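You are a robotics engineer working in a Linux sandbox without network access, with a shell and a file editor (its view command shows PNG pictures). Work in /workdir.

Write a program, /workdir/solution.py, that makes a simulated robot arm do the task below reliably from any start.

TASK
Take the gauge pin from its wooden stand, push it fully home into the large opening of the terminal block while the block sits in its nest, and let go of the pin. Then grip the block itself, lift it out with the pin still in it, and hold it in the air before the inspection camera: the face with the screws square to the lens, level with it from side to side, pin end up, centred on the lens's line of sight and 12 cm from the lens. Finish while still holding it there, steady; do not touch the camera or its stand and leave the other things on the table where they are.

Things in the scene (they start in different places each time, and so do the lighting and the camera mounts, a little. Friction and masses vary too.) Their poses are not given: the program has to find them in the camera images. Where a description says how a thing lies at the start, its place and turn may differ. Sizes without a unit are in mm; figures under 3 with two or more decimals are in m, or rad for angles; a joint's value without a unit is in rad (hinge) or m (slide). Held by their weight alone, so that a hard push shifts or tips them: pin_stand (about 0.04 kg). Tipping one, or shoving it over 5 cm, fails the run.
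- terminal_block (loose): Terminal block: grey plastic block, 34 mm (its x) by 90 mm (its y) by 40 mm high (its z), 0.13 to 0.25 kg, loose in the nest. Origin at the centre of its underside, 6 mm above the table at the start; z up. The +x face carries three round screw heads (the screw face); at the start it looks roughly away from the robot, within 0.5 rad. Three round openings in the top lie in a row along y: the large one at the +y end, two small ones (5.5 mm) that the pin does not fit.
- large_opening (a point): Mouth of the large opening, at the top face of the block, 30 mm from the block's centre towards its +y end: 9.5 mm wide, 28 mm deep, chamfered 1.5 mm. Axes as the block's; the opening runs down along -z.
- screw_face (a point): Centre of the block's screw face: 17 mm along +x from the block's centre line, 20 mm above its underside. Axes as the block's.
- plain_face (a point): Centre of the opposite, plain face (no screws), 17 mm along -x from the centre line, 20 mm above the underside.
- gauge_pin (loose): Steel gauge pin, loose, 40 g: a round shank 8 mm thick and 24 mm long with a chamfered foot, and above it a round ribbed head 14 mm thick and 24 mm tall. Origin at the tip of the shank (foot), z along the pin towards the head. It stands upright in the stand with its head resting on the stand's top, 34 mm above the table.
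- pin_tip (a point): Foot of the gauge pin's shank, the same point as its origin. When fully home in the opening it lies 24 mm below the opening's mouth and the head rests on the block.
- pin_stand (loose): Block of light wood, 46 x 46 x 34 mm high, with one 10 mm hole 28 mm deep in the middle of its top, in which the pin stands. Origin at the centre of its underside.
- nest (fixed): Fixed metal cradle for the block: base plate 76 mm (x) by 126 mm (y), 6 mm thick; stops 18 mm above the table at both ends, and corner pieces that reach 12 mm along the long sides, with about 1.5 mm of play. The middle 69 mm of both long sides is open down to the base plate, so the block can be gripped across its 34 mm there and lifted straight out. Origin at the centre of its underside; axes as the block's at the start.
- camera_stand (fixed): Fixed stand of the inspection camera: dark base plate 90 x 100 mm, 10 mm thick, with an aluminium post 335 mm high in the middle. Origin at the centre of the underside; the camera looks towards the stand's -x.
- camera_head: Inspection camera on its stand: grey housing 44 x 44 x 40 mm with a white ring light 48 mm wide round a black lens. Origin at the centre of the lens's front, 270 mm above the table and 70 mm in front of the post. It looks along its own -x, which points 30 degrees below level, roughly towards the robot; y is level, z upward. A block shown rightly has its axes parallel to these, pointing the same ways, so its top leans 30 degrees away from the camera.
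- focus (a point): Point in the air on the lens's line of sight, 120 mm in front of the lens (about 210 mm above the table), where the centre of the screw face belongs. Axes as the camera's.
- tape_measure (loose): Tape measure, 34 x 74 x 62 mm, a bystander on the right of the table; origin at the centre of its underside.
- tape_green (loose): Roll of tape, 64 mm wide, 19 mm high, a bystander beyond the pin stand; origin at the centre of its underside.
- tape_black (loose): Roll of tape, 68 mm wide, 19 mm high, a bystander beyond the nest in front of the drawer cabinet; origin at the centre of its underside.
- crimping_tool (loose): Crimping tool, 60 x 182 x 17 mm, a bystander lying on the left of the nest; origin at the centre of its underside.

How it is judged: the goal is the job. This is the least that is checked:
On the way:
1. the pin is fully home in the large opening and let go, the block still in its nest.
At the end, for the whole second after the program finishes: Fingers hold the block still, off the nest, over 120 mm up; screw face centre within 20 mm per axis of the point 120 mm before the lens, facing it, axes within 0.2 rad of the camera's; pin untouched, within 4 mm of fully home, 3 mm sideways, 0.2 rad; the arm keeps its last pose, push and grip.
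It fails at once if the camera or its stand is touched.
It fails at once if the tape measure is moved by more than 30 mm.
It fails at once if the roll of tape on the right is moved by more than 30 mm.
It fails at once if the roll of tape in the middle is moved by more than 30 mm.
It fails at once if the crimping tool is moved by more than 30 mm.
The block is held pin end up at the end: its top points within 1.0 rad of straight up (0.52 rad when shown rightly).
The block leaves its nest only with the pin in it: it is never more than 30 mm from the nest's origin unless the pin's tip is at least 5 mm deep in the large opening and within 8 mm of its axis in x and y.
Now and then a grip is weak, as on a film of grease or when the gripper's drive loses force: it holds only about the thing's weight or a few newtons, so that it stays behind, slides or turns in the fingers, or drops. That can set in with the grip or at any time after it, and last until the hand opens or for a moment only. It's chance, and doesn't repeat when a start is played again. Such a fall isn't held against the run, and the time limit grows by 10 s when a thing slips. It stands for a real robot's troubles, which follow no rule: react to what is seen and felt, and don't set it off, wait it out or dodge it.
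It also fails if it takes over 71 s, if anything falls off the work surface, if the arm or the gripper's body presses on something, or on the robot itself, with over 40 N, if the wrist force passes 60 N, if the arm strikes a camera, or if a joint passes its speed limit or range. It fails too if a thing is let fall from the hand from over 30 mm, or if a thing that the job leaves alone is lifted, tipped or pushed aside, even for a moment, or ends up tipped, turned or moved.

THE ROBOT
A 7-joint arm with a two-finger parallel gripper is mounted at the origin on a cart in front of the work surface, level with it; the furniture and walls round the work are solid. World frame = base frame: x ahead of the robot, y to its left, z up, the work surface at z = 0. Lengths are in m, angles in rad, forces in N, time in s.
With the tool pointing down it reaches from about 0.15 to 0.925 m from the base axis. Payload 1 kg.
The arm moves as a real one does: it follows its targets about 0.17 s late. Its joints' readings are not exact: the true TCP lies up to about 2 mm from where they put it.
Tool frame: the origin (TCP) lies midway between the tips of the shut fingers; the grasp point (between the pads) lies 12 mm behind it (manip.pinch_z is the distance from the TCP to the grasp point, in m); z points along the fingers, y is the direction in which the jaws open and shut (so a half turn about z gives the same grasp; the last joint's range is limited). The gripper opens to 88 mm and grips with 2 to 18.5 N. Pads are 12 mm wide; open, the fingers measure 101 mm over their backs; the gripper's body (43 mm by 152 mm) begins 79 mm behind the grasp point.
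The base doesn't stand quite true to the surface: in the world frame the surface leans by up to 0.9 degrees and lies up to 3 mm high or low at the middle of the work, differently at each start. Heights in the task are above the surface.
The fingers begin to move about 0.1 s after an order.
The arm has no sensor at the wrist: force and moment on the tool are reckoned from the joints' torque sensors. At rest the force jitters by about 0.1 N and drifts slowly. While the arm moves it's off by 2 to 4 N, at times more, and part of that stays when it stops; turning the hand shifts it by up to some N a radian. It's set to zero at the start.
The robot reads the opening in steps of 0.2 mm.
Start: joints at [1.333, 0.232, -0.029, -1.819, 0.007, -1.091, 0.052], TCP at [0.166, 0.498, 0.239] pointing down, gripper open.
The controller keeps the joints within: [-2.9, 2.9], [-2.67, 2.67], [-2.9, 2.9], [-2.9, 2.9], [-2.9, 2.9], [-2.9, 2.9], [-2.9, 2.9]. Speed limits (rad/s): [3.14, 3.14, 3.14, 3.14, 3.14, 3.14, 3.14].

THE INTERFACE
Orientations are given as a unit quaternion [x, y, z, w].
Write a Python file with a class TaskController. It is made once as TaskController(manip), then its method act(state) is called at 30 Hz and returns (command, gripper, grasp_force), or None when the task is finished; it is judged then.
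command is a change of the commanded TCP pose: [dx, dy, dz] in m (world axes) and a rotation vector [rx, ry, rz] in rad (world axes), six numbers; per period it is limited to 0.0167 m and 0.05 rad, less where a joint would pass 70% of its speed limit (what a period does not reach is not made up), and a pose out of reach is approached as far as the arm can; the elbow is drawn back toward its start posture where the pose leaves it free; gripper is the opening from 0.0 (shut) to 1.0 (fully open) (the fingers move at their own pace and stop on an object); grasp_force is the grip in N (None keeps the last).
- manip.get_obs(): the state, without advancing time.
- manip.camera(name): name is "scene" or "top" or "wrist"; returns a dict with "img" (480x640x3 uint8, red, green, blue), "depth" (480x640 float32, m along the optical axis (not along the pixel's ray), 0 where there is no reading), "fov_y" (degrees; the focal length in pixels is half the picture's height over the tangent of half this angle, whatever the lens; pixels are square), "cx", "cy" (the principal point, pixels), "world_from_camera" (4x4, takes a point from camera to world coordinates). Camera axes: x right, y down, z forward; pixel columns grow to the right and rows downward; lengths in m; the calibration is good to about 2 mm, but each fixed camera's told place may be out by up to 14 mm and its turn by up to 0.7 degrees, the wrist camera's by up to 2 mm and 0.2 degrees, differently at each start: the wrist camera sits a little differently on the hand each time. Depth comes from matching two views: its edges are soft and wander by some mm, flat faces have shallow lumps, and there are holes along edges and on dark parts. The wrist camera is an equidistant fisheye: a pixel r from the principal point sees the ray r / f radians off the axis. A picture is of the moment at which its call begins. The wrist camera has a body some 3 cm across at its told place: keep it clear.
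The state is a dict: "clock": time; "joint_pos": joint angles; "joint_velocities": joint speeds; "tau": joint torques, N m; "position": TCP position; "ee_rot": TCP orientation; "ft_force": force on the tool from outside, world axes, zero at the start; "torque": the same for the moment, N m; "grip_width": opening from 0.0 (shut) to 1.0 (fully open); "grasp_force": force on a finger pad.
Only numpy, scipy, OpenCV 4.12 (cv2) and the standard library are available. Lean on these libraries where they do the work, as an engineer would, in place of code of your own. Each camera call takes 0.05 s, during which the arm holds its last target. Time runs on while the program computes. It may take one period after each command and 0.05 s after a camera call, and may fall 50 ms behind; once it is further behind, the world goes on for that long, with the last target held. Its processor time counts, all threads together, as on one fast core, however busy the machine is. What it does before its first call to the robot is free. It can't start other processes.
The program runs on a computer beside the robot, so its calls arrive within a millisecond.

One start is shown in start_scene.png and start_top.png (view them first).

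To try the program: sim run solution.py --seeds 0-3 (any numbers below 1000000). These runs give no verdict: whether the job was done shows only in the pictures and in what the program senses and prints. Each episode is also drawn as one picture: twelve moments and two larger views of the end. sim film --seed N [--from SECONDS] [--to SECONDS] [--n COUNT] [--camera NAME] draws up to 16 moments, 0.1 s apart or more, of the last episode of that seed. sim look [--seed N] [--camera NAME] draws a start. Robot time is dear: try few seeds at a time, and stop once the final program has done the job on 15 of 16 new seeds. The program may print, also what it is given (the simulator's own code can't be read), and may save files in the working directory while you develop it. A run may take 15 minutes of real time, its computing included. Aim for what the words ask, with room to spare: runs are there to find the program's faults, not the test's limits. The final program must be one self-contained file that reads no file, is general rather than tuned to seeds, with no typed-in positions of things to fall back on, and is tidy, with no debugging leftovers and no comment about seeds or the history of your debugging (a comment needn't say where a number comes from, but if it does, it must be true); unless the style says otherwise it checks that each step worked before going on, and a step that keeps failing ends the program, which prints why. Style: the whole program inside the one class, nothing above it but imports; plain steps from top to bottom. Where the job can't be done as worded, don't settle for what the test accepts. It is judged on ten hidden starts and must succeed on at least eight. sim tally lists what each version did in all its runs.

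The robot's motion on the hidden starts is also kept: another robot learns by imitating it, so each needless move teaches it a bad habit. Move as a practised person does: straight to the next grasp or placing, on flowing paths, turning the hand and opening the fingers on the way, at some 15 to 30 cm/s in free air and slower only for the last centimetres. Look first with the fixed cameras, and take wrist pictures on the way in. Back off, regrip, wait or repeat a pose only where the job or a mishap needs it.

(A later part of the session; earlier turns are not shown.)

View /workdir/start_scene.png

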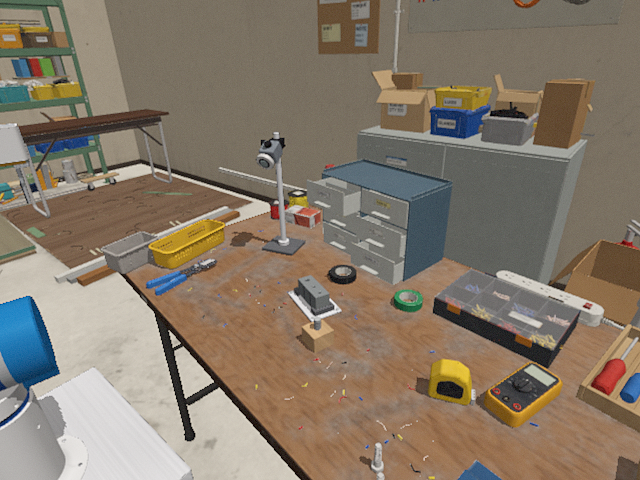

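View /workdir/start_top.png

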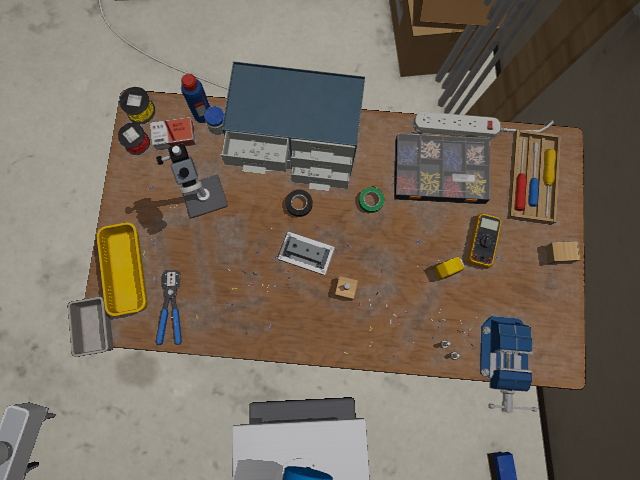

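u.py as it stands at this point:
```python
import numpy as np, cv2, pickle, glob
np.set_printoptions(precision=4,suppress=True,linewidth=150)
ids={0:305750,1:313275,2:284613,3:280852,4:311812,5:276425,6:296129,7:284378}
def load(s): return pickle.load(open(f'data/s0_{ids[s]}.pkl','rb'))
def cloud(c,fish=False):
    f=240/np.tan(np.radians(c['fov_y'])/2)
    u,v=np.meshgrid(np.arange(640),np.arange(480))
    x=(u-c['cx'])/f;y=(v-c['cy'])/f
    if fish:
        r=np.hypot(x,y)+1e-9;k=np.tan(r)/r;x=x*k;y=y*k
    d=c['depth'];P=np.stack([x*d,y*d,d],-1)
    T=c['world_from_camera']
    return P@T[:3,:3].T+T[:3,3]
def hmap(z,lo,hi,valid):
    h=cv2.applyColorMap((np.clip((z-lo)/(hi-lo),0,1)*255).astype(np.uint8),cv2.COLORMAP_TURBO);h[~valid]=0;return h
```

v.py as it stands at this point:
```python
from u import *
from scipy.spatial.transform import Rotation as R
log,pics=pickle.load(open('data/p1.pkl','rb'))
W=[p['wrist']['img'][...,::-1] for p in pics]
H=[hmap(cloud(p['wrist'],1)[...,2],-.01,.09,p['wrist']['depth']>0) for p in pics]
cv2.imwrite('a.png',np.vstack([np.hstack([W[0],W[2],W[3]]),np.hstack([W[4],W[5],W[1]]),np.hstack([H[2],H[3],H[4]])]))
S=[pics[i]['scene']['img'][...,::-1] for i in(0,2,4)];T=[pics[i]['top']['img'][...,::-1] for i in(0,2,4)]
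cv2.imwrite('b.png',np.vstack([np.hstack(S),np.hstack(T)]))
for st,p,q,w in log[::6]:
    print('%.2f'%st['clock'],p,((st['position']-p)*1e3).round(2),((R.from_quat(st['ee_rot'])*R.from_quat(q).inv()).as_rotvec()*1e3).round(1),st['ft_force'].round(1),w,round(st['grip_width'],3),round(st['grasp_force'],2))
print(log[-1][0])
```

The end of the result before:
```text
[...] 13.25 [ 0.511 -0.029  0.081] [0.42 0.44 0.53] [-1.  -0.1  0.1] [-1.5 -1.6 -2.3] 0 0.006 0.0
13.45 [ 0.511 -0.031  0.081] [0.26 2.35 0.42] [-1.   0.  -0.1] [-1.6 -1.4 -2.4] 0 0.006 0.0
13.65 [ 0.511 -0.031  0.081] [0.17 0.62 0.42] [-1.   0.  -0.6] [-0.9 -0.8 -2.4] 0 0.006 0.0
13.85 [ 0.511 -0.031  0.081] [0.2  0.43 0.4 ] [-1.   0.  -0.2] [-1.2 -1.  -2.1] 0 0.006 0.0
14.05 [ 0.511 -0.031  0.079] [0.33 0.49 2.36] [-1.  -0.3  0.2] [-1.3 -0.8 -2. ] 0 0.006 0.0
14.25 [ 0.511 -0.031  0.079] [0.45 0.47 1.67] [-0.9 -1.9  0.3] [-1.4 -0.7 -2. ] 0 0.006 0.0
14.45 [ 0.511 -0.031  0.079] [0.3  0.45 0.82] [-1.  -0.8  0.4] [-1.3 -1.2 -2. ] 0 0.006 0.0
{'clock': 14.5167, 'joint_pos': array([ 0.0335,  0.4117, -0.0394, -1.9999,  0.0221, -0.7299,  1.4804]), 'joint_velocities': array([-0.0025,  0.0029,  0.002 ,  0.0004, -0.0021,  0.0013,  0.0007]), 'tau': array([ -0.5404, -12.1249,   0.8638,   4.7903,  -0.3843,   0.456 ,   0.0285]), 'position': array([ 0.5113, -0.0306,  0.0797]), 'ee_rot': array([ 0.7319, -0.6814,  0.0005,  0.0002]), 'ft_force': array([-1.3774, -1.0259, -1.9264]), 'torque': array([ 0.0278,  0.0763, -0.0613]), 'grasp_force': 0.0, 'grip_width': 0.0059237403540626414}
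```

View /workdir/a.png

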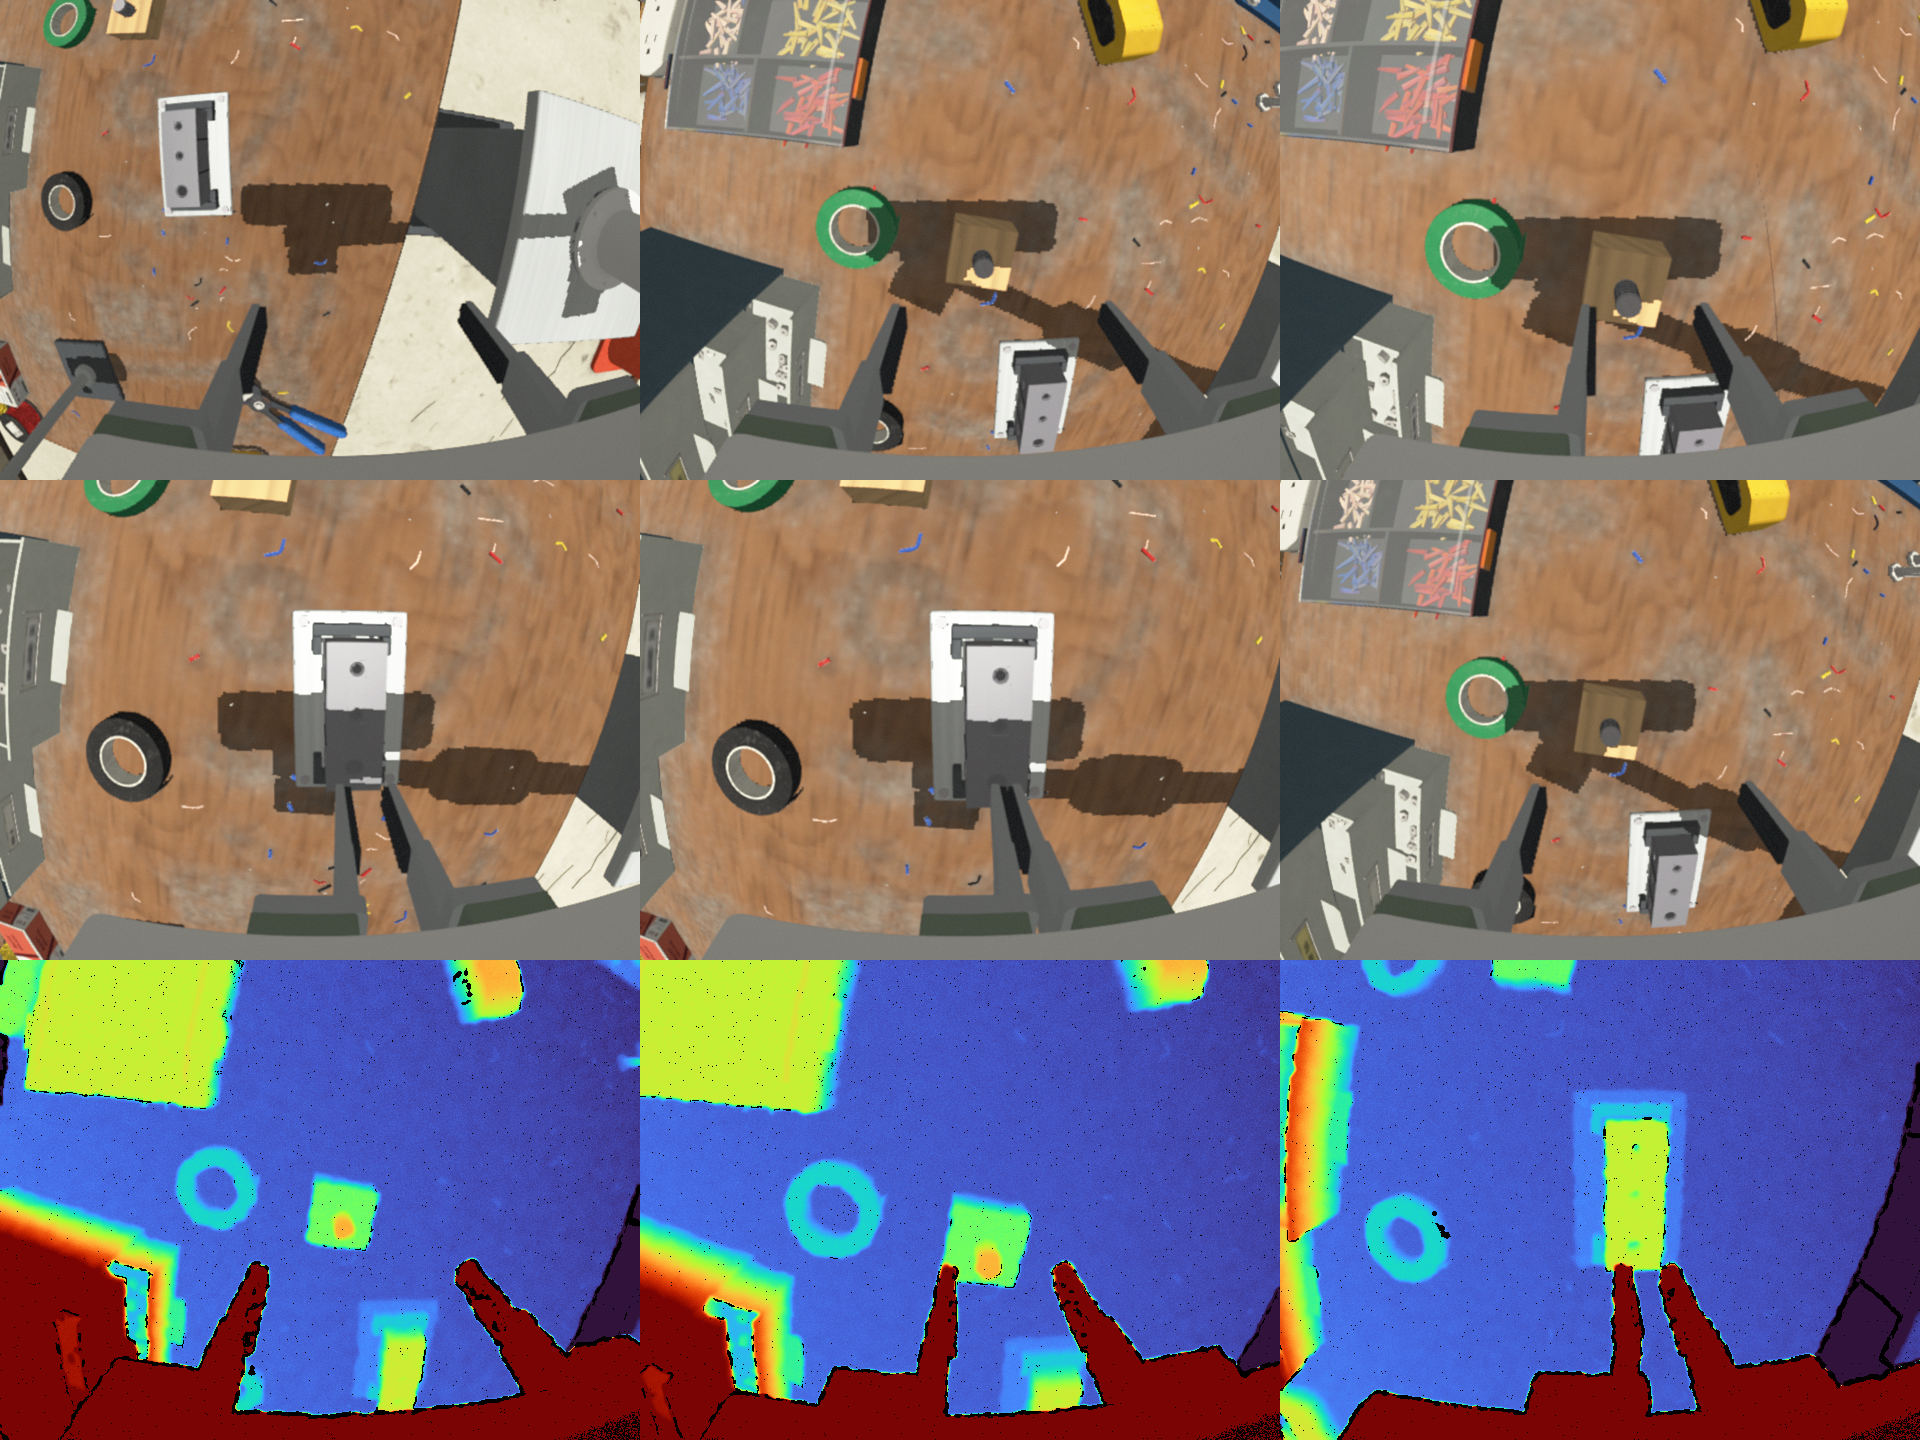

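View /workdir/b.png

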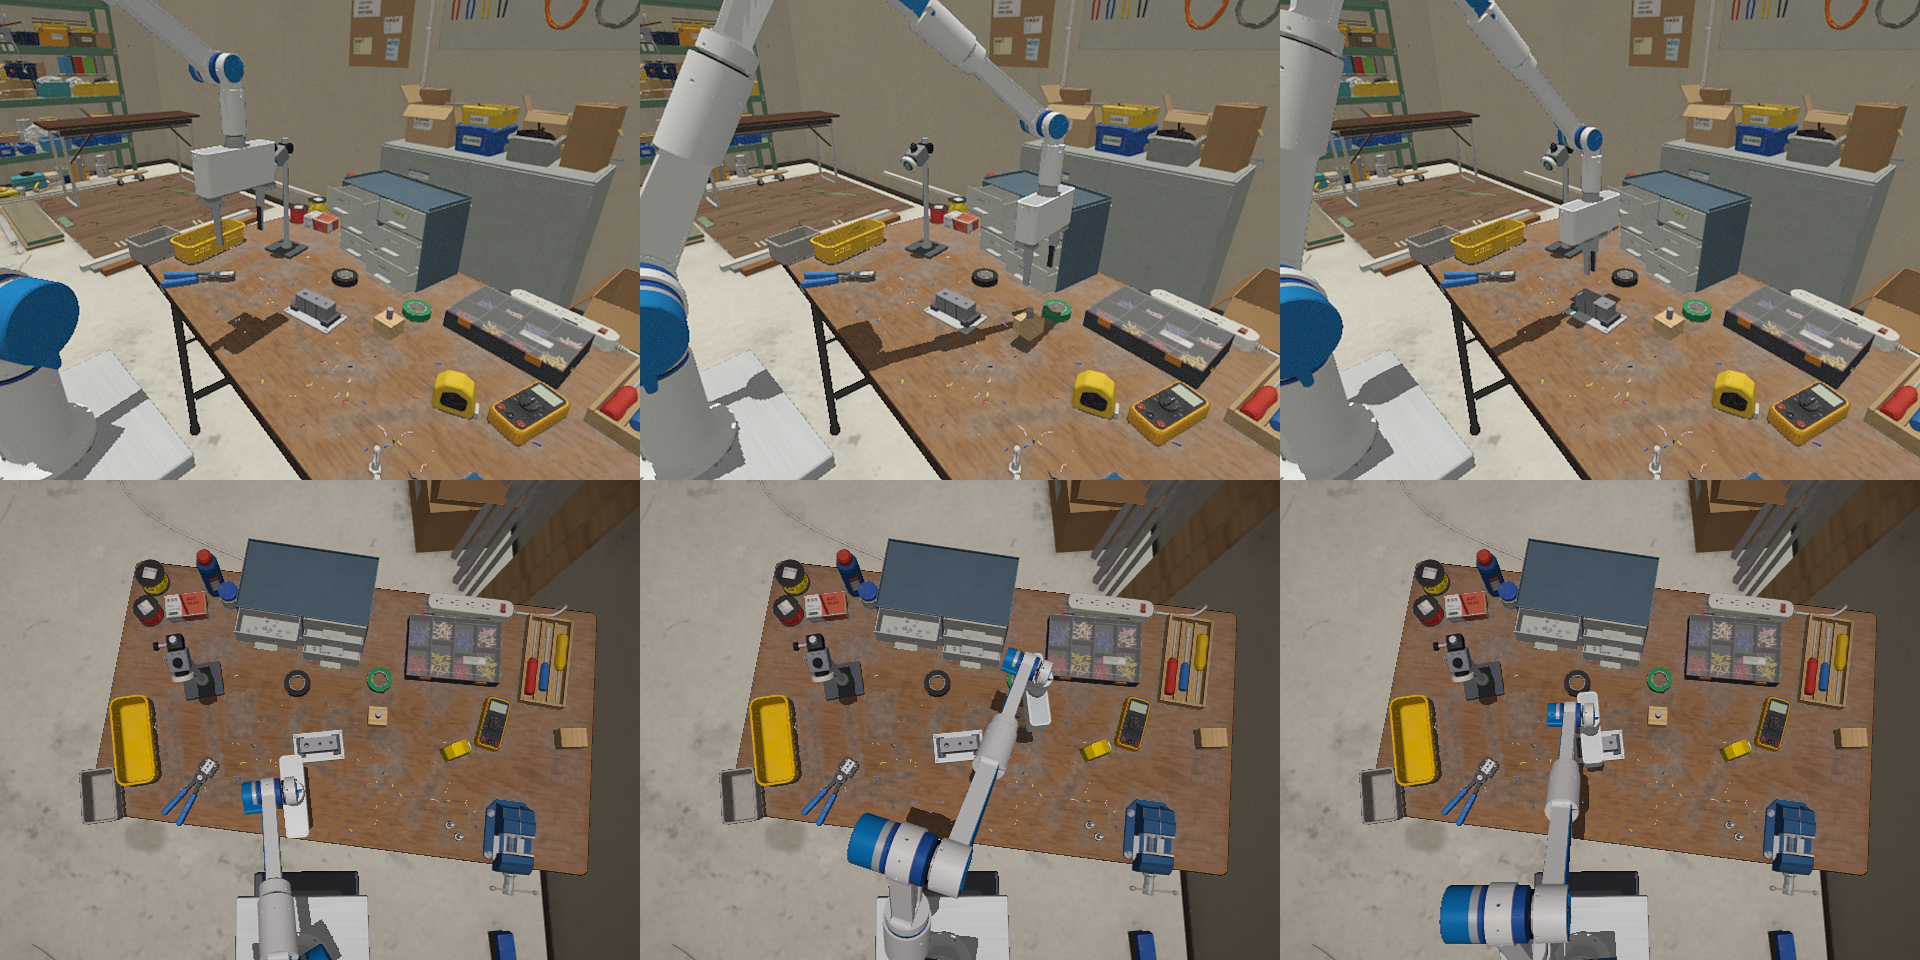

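```bash
cd /workdir; cat >> u.py <<'E'
from scipy.spatial.transform import Rotation as R
from scipy import ndimage as ni
def plane(Q):
    for i in range(8):
        A=np.c_[Q[:,:2]-[.5,0],np.ones(len(Q))];k=np.linalg.lstsq(A,Q[:,2],rcond=None)[0];r=Q[:,2]-A@k;Q=Q[abs(r)<2.2*r.std()]
    return k,r.std()
def scat(sets,ax,lo,hi,s=2000):
    lo=np.array(lo);hi=np.array(hi);W,H=((hi-lo)*s).astype(int);im=np.full((H,W,3),255,np.uint8)
    step=.05 if s<3000 else .01
    for g in np.arange(-1,1,step):
        cv2.line(im,(int((g-lo[0])*s),0),(int((g-lo[0])*s),H),(200,200,200));cv2.line(im,(0,int((hi[1]-g)*s)),(W,int((hi[1]-g)*s)),(200,200,200))
        cv2.putText(im,'%d'%round(g*1e3),(int((g-lo[0])*s),12),0,.35,(0,0,0));cv2.putText(im,'%d'%round(g*1e3),(0,int((hi[1]-g)*s)),0,.35,(0,0,0))
    for P,c in sets:
        u=((P[:,ax[0]]-lo[0])*s).astype(int);v=((hi[1]-P[:,ax[1]])*s).astype(int);m=(u>=0)&(u<W)&(v>=0)&(v<H);im[v[m],u[m]]=c
    return im
E
cat > v.py <<'E'
from u import *
log,pics=pickle.load(open('data/p1.pkl','rb'))
sets=[]
for i in(0,4):
  for n,col in(('scene',(255,0,0)),('top',(0,0,255)),('wrist',(0,140,0))):
    c=pics[i][n];P=cloud(c,n=='wrist')[c['depth']>0]-pics[i]['st']['position'];P=P[(P[:,2]>-.01)&(abs(P[:,1])<.13)&(P[:,0]<.12)&(P[:,0]>-.3)];sets.append((P,col))
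cv2.imwrite('a.png',cv2.erode(np.hstack([scat(sets,(0,2),(-.3,-.02),(.12,.55)),scat(sets,(1,2),(-.15,-.02),(.15,.55))]),np.ones((2,2))))
for p in pics:
    c=p['wrist'];P=cloud(c,1);m=(c['depth']>0)&(abs(P[...,2])<.03)&(P[...,0]>.33)
    k,sd=plane(P[m]);h=P[...,2]-(P[...,:2]-[.5,0])@k[:2]-k[2]
    print(p['st']['position'],k,round(sd,5))
    l,n=ni.label((h>.027)&(h<.065)&(c['depth']>0))
    for i in range(1,n+1):
        q=P[l==i]
        if len(q)>300 and .45<q[:,0].mean()<.62 and -.25<q[:,1].mean()<0:
            hh=h[l==i];t=np.median(hh);qq=q[abs(hh-t)<.003]
            rc=cv2.minAreaRect(qq[:,:2].astype(np.float32))
            print('   ',len(q),np.array(rc[0]),np.array(rc[1]),round(rc[2],1),np.percentile(hh,[50,97]),np.median(q[:,2]), q[hh>.054].mean(0) if (hh>.054).sum()>10 else '')
im=[cv2.resize(pics[i]['wrist']['img'][140:360,260:440,::-1],None,fx=4,fy=4,interpolation=cv2.INTER_CUBIC) for i in (3,4)]
hm=[cv2.resize(hmap(cloud(pics[i]['wrist'],1)[...,2],.025,.065,pics[i]['wrist']['depth']>0)[140:360,260:440],None,fx=4,fy=4,interpolation=0) for i in (3,4)]
cv2.imwrite('b.png',np.vstack([(255*(np.hstack(im)/255)**.6).astype(np.uint8),np.hstack(hm)]))
E
python3 v.py
```

View /workdir/a.png

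View /workdir/b.png

```text
[0.3606 0.0006 0.2204] [ 0.0108  0.0073 -0.001 ] 0.00074
    1419 [ 0.5812 -0.1905] [0.0357 0.0515] 83.4 [0.0342 0.058 ] 0.03264967827059334 [ 0.5775 -0.1952  0.0556]
    3945 [ 0.5101 -0.0471] [0.0351 0.0898] 5.1 [0.0452 0.047 ] 0.04388749499619643 
[ 0.5713 -0.1991  0.1429] [0.0122 0.0083 0.0008] 0.00065
    3671 [ 0.583  -0.1945] [0.0464 0.0453] 83.9 [0.034  0.0579] 0.03411812758711169 [ 0.5831 -0.1953  0.0574]
    3321 [ 0.5135 -0.0448] [0.0348 0.0936] 4.8 [0.0453 0.047 ] 0.04580809776752107 
[ 0.5807 -0.2065  0.1406] [0.012  0.0082 0.0008] 0.00065
    3734 [ 0.5827 -0.1938] [0.0471 0.0467] 84.7 [0.034  0.0577] 0.034210453713677674 [ 0.5834 -0.1956  0.0575]
    3071 [ 0.5137 -0.0479] [0.0348 0.0874] 3.4 [0.0454 0.0473] 0.04599185713847717 [ 0.5115 -0.02    0.0605]
[ 0.5801 -0.2065  0.0848] [0.0117 0.0078 0.0006] 0.0006
    5426 [ 0.584  -0.1938] [0.0491 0.0471] 83.8 [0.0341 0.0578] 0.03412328247362224 [ 0.584  -0.196   0.0573]
    1734 [ 0.5163 -0.0788] [0.0363 0.026 ] 3.6 [0.0435 0.0475] 0.0436597301379045 [ 0.5246 -0.0793  0.056 ]
[ 0.5122 -0.0292  0.1003] [ 0.0111  0.0065 -0.0004] 0.00062
    1622 [ 0.5822 -0.1774] [0.047  0.0157] 0.3 [0.0336 0.0352] 0.03300363313454602 
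    8870 [ 0.5111 -0.0413] [0.0352 0.1004] 5.0 [0.0457 0.0472] 0.045126850734323445 [ 0.5165 -0.0093  0.0581]
[ 0.5122 -0.0296  0.0803] [ 0.0111  0.0065 -0.0004] 0.0006
    1068 [ 0.5836 -0.1743] [0.0087 0.0471] 89.6 [0.0333 0.0352] 0.0326899940213399 
    9848 [ 0.512  -0.0459] [0.0345 0.091 ] 4.5 [0.0457 0.0471] 0.04510629056101538 [ 0.5062 -0.0199  0.0581]
```

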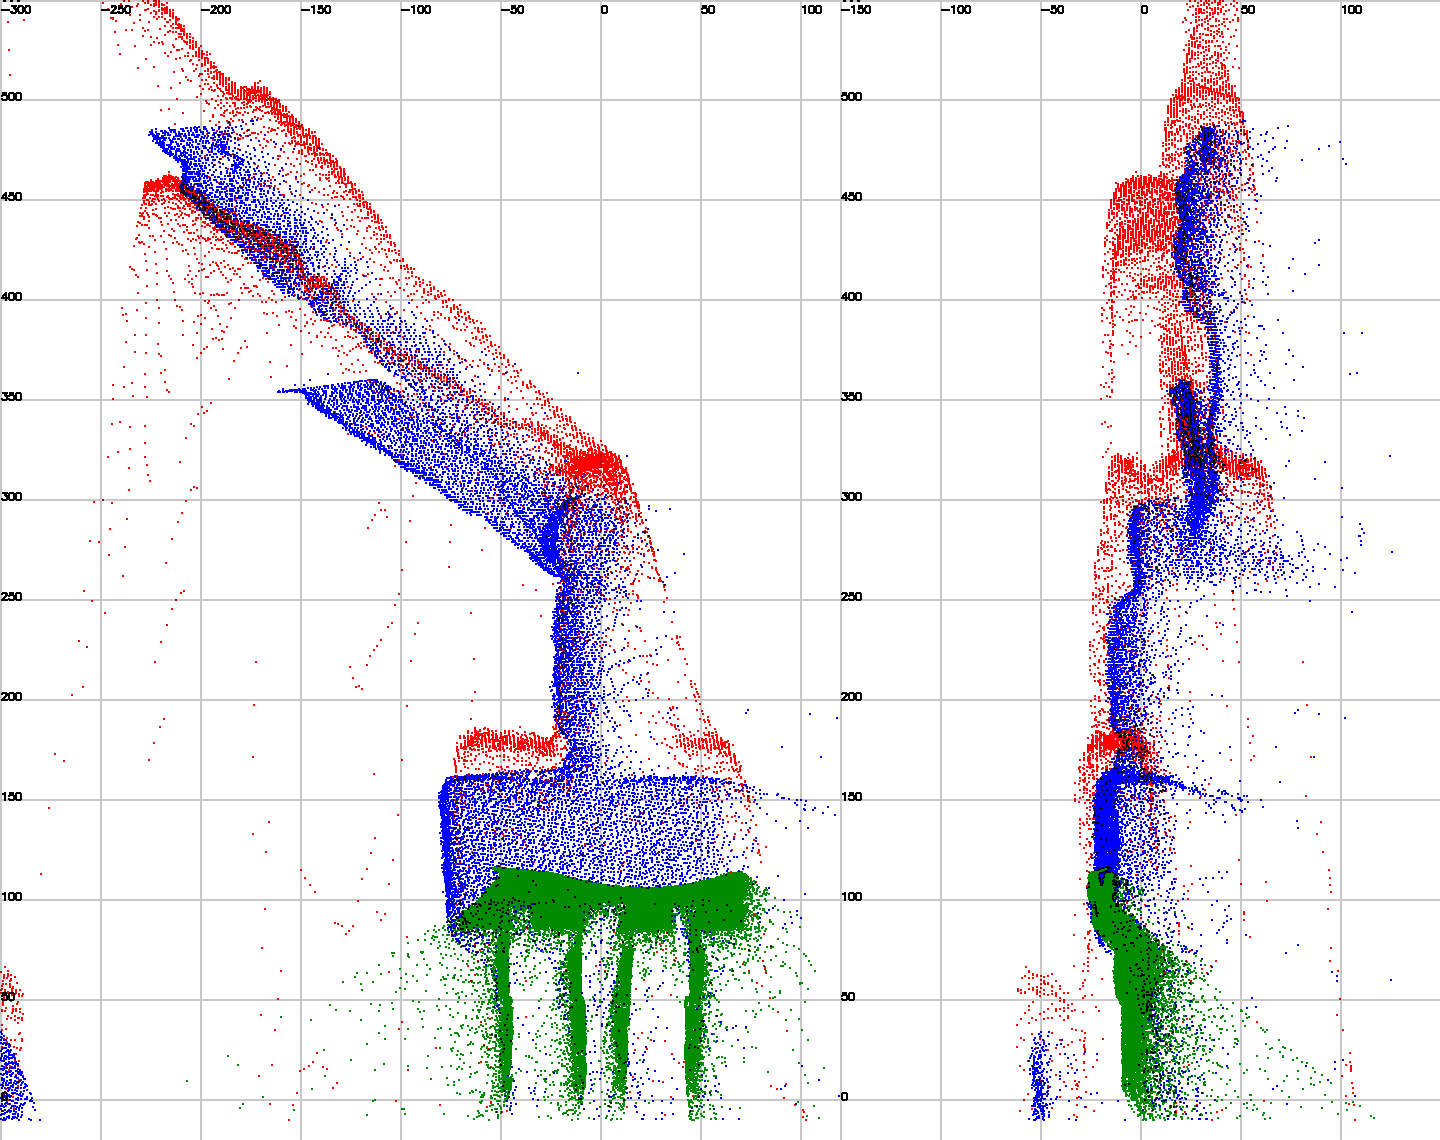

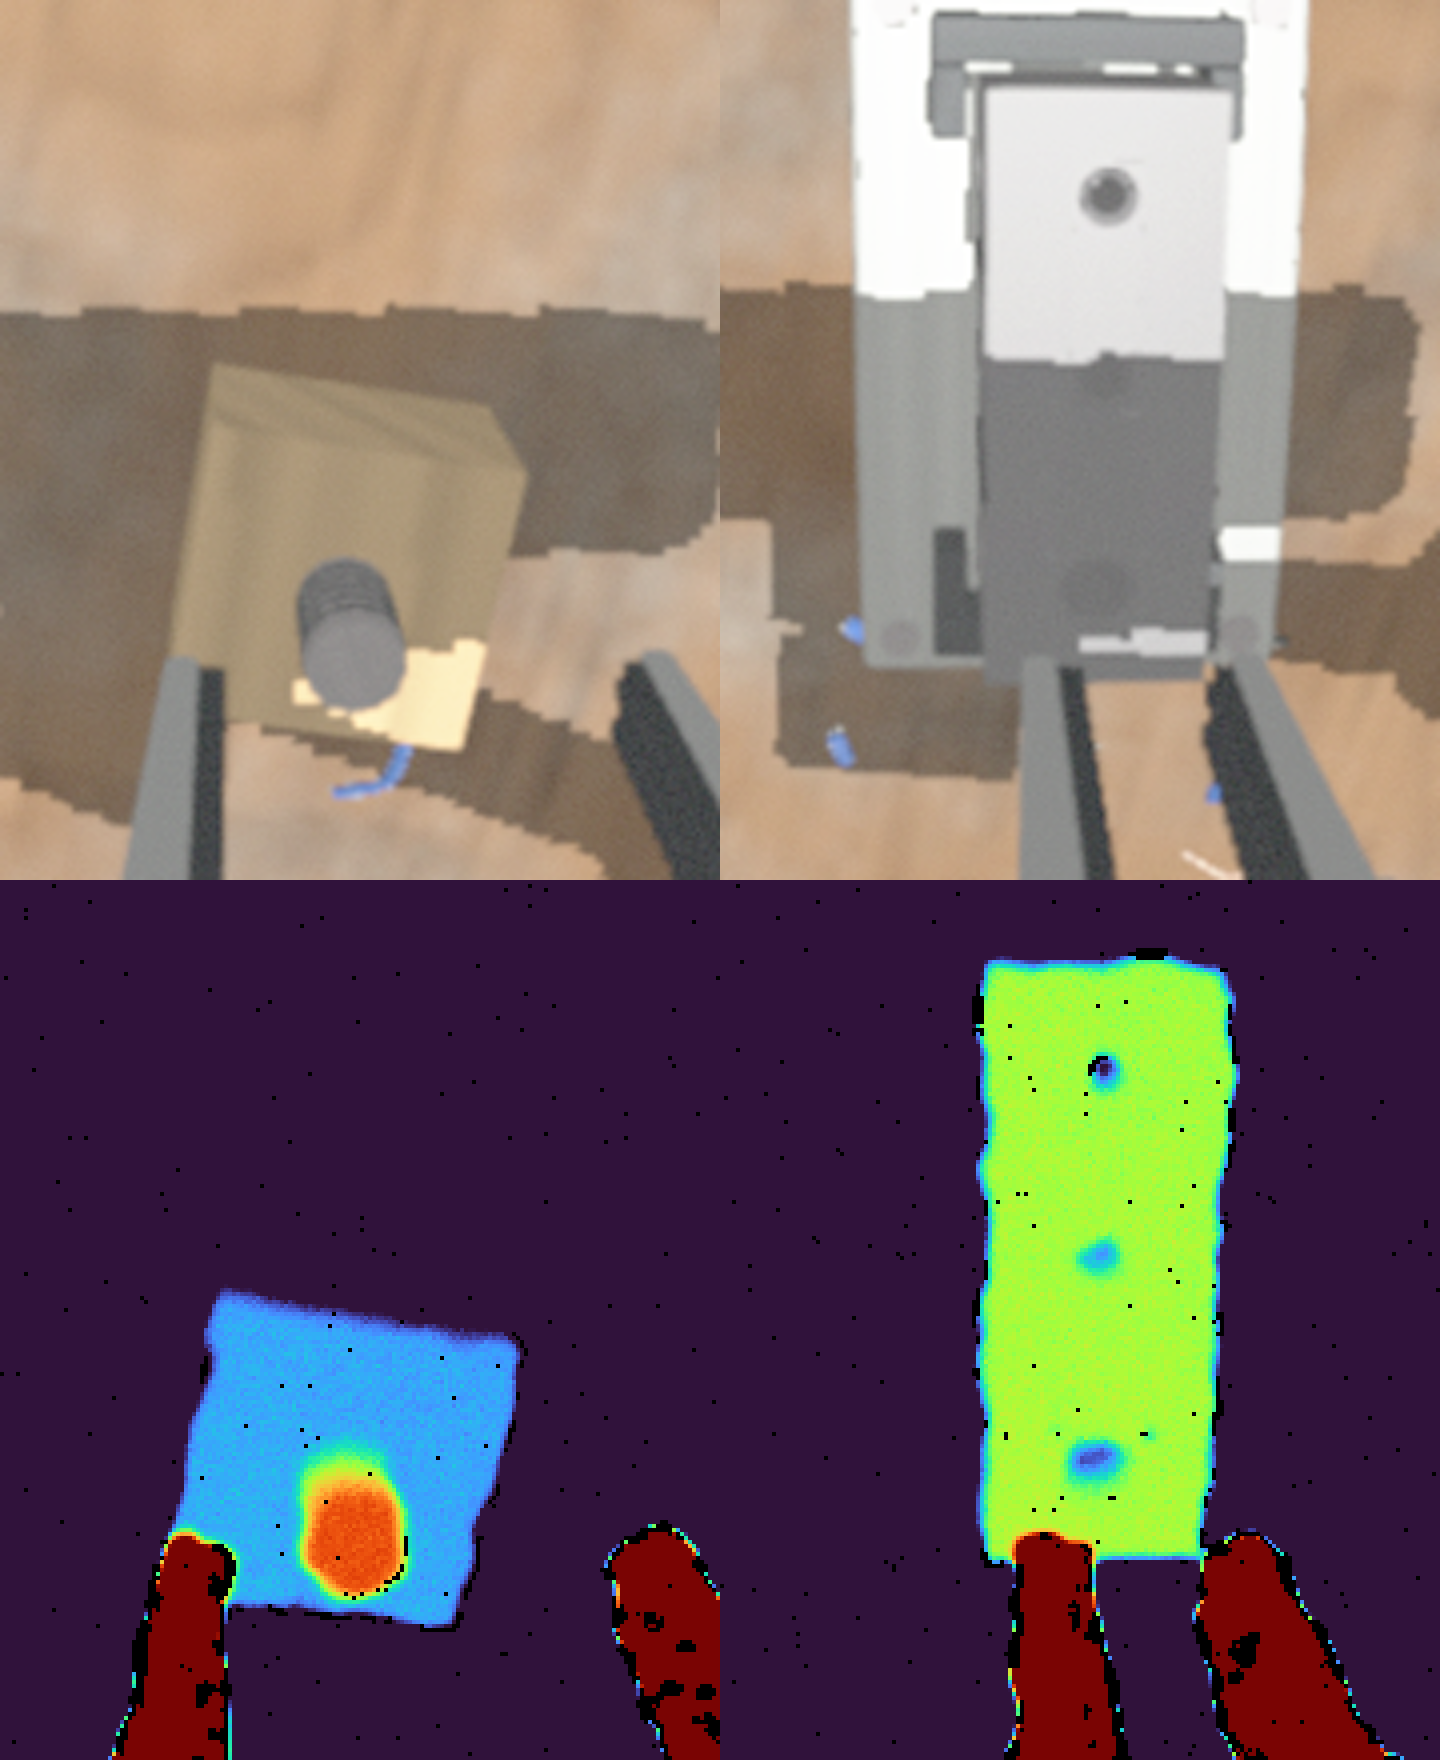

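```bash
cd /workdir; cat > kin.py <<'E'
from u import *
from scipy.optimize import least_squares
log,pics=pickle.load(open('data/p1.pkl','rb'))
Q=np.array([l[0]['joint_pos'] for l in log[::5]]);P=np.array([l[0]['position'] for l in log[::5]]);E=R.from_quat([l[0]['ee_rot'] for l in log[::5]])
def fk(q,L):
    r=R.identity();p=np.array([0,0,L[0]])
    r=R.from_euler('ZYZ',q[:3]);p=p+r.apply([L[4],0,L[1]])
    r=r*R.from_euler('YZ',[-q[3],q[4]]);p=p+r.apply([0,L[5],L[2]])
    r=r*R.from_euler('YZ',[-q[5],q[6]+np.pi]);return p+r.apply([0,0,L[3]]),r
s=least_squares(lambda L:np.r_[np.concatenate([fk(q,L)[0]-p for q,p in zip(Q,P)])],[.2,.5,.5,.29,0,0])
print(s.x,abs(s.fun).max(),max((fk(q,s.x)[1]*e.inv()).magnitude() for q,e in zip(Q,E)))
E
python3 kin.py
cat > camfit.py <<'E'
from u import *
def proj(c,P):
    T=np.linalg.inv(c['world_from_camera']);q=P@T[:3,:3].T+T[:3,3];f=240/np.tan(np.radians(c['fov_y'])/2)
    return q[...,:2]/q[...,2:]*f+[c['cx'],c['cy']]
def poly(C,n):
    C=np.array(C,float);t=(np.arange(n)[:,None]+.5)/n
    return np.vstack([np.c_[a+(b-a)*t,np.tile((b-a)/np.linalg.norm(b-a),(n,1))] for a,b in zip(C,np.roll(C,-1,0))])
def rect(a,b,z,n,x0=0): return poly([[x0-a,-b,z],[x0+a,-b,z],[x0+a,b,z],[x0-a,b,z]],n)
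def circ(c,r,n,ax=(0,1)):
    t=np.linspace(0,2*np.pi,n,endpoint=False);o=np.zeros((n,6));o[:,:3]=c
    o[:,ax[0]]+=r*np.cos(t);o[:,ax[1]]+=r*np.sin(t);o[:,3+ax[0]]=-np.sin(t);o[:,3+ax[1]]=np.cos(t);return o
def tf(T,P): return P@T[:3,:3].T+T[:3,3]
def pose(p=(0,0,0),rv=(0,0,0)):
    T=np.eye(4);T[:3,:3]=R.from_rotvec(rv).as_matrix();T[:3,3]=p;return T
def fit(c,T,M,span,rounds=4):
    im=np.log(c['img'].astype(np.float32)+12)
    g=np.stack(np.meshgrid(*[np.linspace(-1,1,15)]*3),-1).reshape(-1,3);span=np.array(span)
    for it in range(rounds):
        uv=proj(c,tf(T,M[:,:3]));t=proj(c,tf(T,M[:,:3]+1e-4*M[:,3:]))-uv;n=t[:,::-1]*[1,-1]/np.linalg.norm(t,axis=1)[:,None]
        J=np.array([((proj(c,tf(T@pose([d[0],d[1],0],[0,0,d[2]]),M[:,:3]))-uv)*n).sum(1)/1e-4 for d in np.eye(3)*1e-4])
        s=np.arange(-100,101)*.25;xy=(uv[:,None]+n[:,None]*s[:,None]).astype(np.float32)
        pr=cv2.remap(im,xy[...,0],xy[...,1],cv2.INTER_LINEAR)
        e=np.linalg.norm(ni.gaussian_filter1d(pr,2.5,axis=1,order=1),axis=2)*4;e=e/(e+.3)
        k=np.clip(np.rint((g*span)@J*4).astype(int)+100,0,200);sc=e[np.arange(len(M)),k].mean(1);d=g[sc.argmax()]*span
        T=T@pose([d[0],d[1],0],[0,0,d[2]]);span=span/2.2
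    return T,sc.max()
H=pose([-.07,0,.27],[0,-np.pi/6,0])
def inH(M): return np.c_[tf(H,M[:,:3]),M[:,3:]@H[:3,:3].T]
if __name__=='__main__':
  out=[];acc=[];acc2=[]
  for s in range(8):
    d=load(s);c=d['top'];P=cloud(c)
    m=(c['depth']>0)&(P[...,0]>.3)&(P[...,0]<.85)&(abs(P[...,1])<.5)
    k,_=plane(P[m&(abs(P[...,2])<.04)]);h=P[...,2]-(P[...,:2]-[.5,0])@k[:2]-k[2]
    l,n=ni.label(m&(h>.27)&(h<.35));q=P[l==np.argmax(np.bincount(l.ravel())[1:])+1][:,:2]
    a=np.linalg.eigh(np.cov(q.T))[1][:,1];a*=np.sign(a[0]);y=np.arctan2(a[1],a[0]);xy=q.mean(0)+.025*a
    T0=pose([*xy,(xy-[.5,0])@k[:2]+k[2]],[k[1],-k[0],0])@pose(rv=[0,0,y])
    M=np.vstack([rect(.045,.05,.01,20),circ([0,0,.335],.008,16),inH(circ([.002,0,0],.024,32,(1,2))[:17])])
    T,sc=fit(c,T0,M,[.012,.012,.25]);D=np.linalg.inv(T0)@T
    print(s,T[:3,3],round(np.arctan2(T[1,0],T[0,0]),3),round(np.arctan2(T[1,3],T[0,3]),3),D[:2,3],round(D[1,0],3),sc)
    X,Y=np.meshgrid(np.arange(-.02,.12,.00025),np.arange(-.05,.05,.00025))
    uv=proj(c,tf(T@H,np.stack([X,Y,X*0+.02],-1))).astype(np.float32);acc.append(cv2.remap(c['img'],uv[...,0],uv[...,1],cv2.INTER_CUBIC))
    M2=np.vstack([M,inH(rect(.022,.022,.02,12,.038)),inH(rect(.022,.022,-.02,12,.038)),inH(circ([.002,0,0],.024,32,(1,2)))])
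    o=[]
    for nme in('top','scene'):
        c=d[nme];TT=T
        if nme=='scene':
            P=cloud(c);m=(c['depth']>0)&(P[...,0]>.3)&(P[...,0]<.85)&(abs(P[...,1])<.5);k,_=plane(P[m&(abs(P[...,2])<.04)]);xy=T[:2,3]
            TT=pose([*xy,(xy-[.5,0])@k[:2]+k[2]],[k[1],-k[0],0])@pose(rv=[0,0,np.arctan2(T[1,0],T[0,0])]);TT,sc=fit(c,TT,np.vstack([M,inH(circ([.002,0,0],.024,32,(1,2)))]),[.025,.025,.05]);print('    scene yaw',round(np.arctan2(TT[1,0],TT[0,0]),3))
        uv=proj(c,tf(TT,M2[:,:3]));u0,v0=(proj(c,tf(TT@H,np.array([.03,0,0])))-[30,30]).astype(int)
        im=cv2.resize(c['img'][v0:v0+70,u0:u0+70,::-1],None,fx=7,fy=7,interpolation=cv2.INTER_CUBIC)
        for p in uv: cv2.circle(im,tuple(((p-[u0,v0]+.5)*7).astype(int)),1,(0,0,255),-1)
        o.append(im)
    out.append(np.vstack(o))
  A=np.mean(acc,0).astype(np.uint8)[...,::-1].copy()
  for x in range(0,560,40): cv2.line(A,(x,0),(x,400),(0,255,0));cv2.putText(A,str(x//4-20),(x,12),0,.4,(255,255,255))
  for y in range(0,400,40): cv2.line(A,(0,y),(560,y),(0,255,0))
  B=np.zeros((400,1960,3),np.uint8);B[:,:560]=A
  cv2.imwrite('a.png',np.vstack([np.hstack(out[4:]),B]))
E
python3 camfit.py
```

View /workdir/a.png

```text
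[ 0.228   0.5498  0.4473  0.3207 -0.0111 -0.0337] 0.012455959997012933 8.351339726201661e-16
0 [0.7181 0.2915 0.0111] 0.163 0.386 [0.0079 0.0041] -0.054 0.48445845
    scene yaw 0.227
1 [ 0.6244  0.3199 -0.0027] 0.119 0.473 [0.0021 0.0026] -0.006 0.5095704
    scene yaw 0.136
2 [0.6942 0.2875 0.0134] 0.09 0.393 [ 0.0037 -0.0002] -0.142 0.5055536
    scene yaw 0.034
3 [0.6879 0.235  0.013 ] 0.129 0.329 [ 0.0075 -0.0021] -0.042 0.48446685
    scene yaw 0.127
4 [ 0.6362  0.2534 -0.0008] 0.323 0.379 [0.002  0.0025] 0.026 0.5014233
    scene yaw 0.388
5 [ 0.6211  0.2414 -0.0045] 0.018 0.371 [0.0052 0.0018] -0.157 0.5178353
    scene yaw 0.046
6 [ 0.5978  0.1428 -0.0002] 0.214 0.235 [0.0058 0.0002] 0.102 0.47771356
    scene yaw 0.246
7 [0.6929 0.284  0.014 ] 0.442 0.389 [ 0.011  -0.0039] -0.11 0.5743536
    scene yaw 0.395
```

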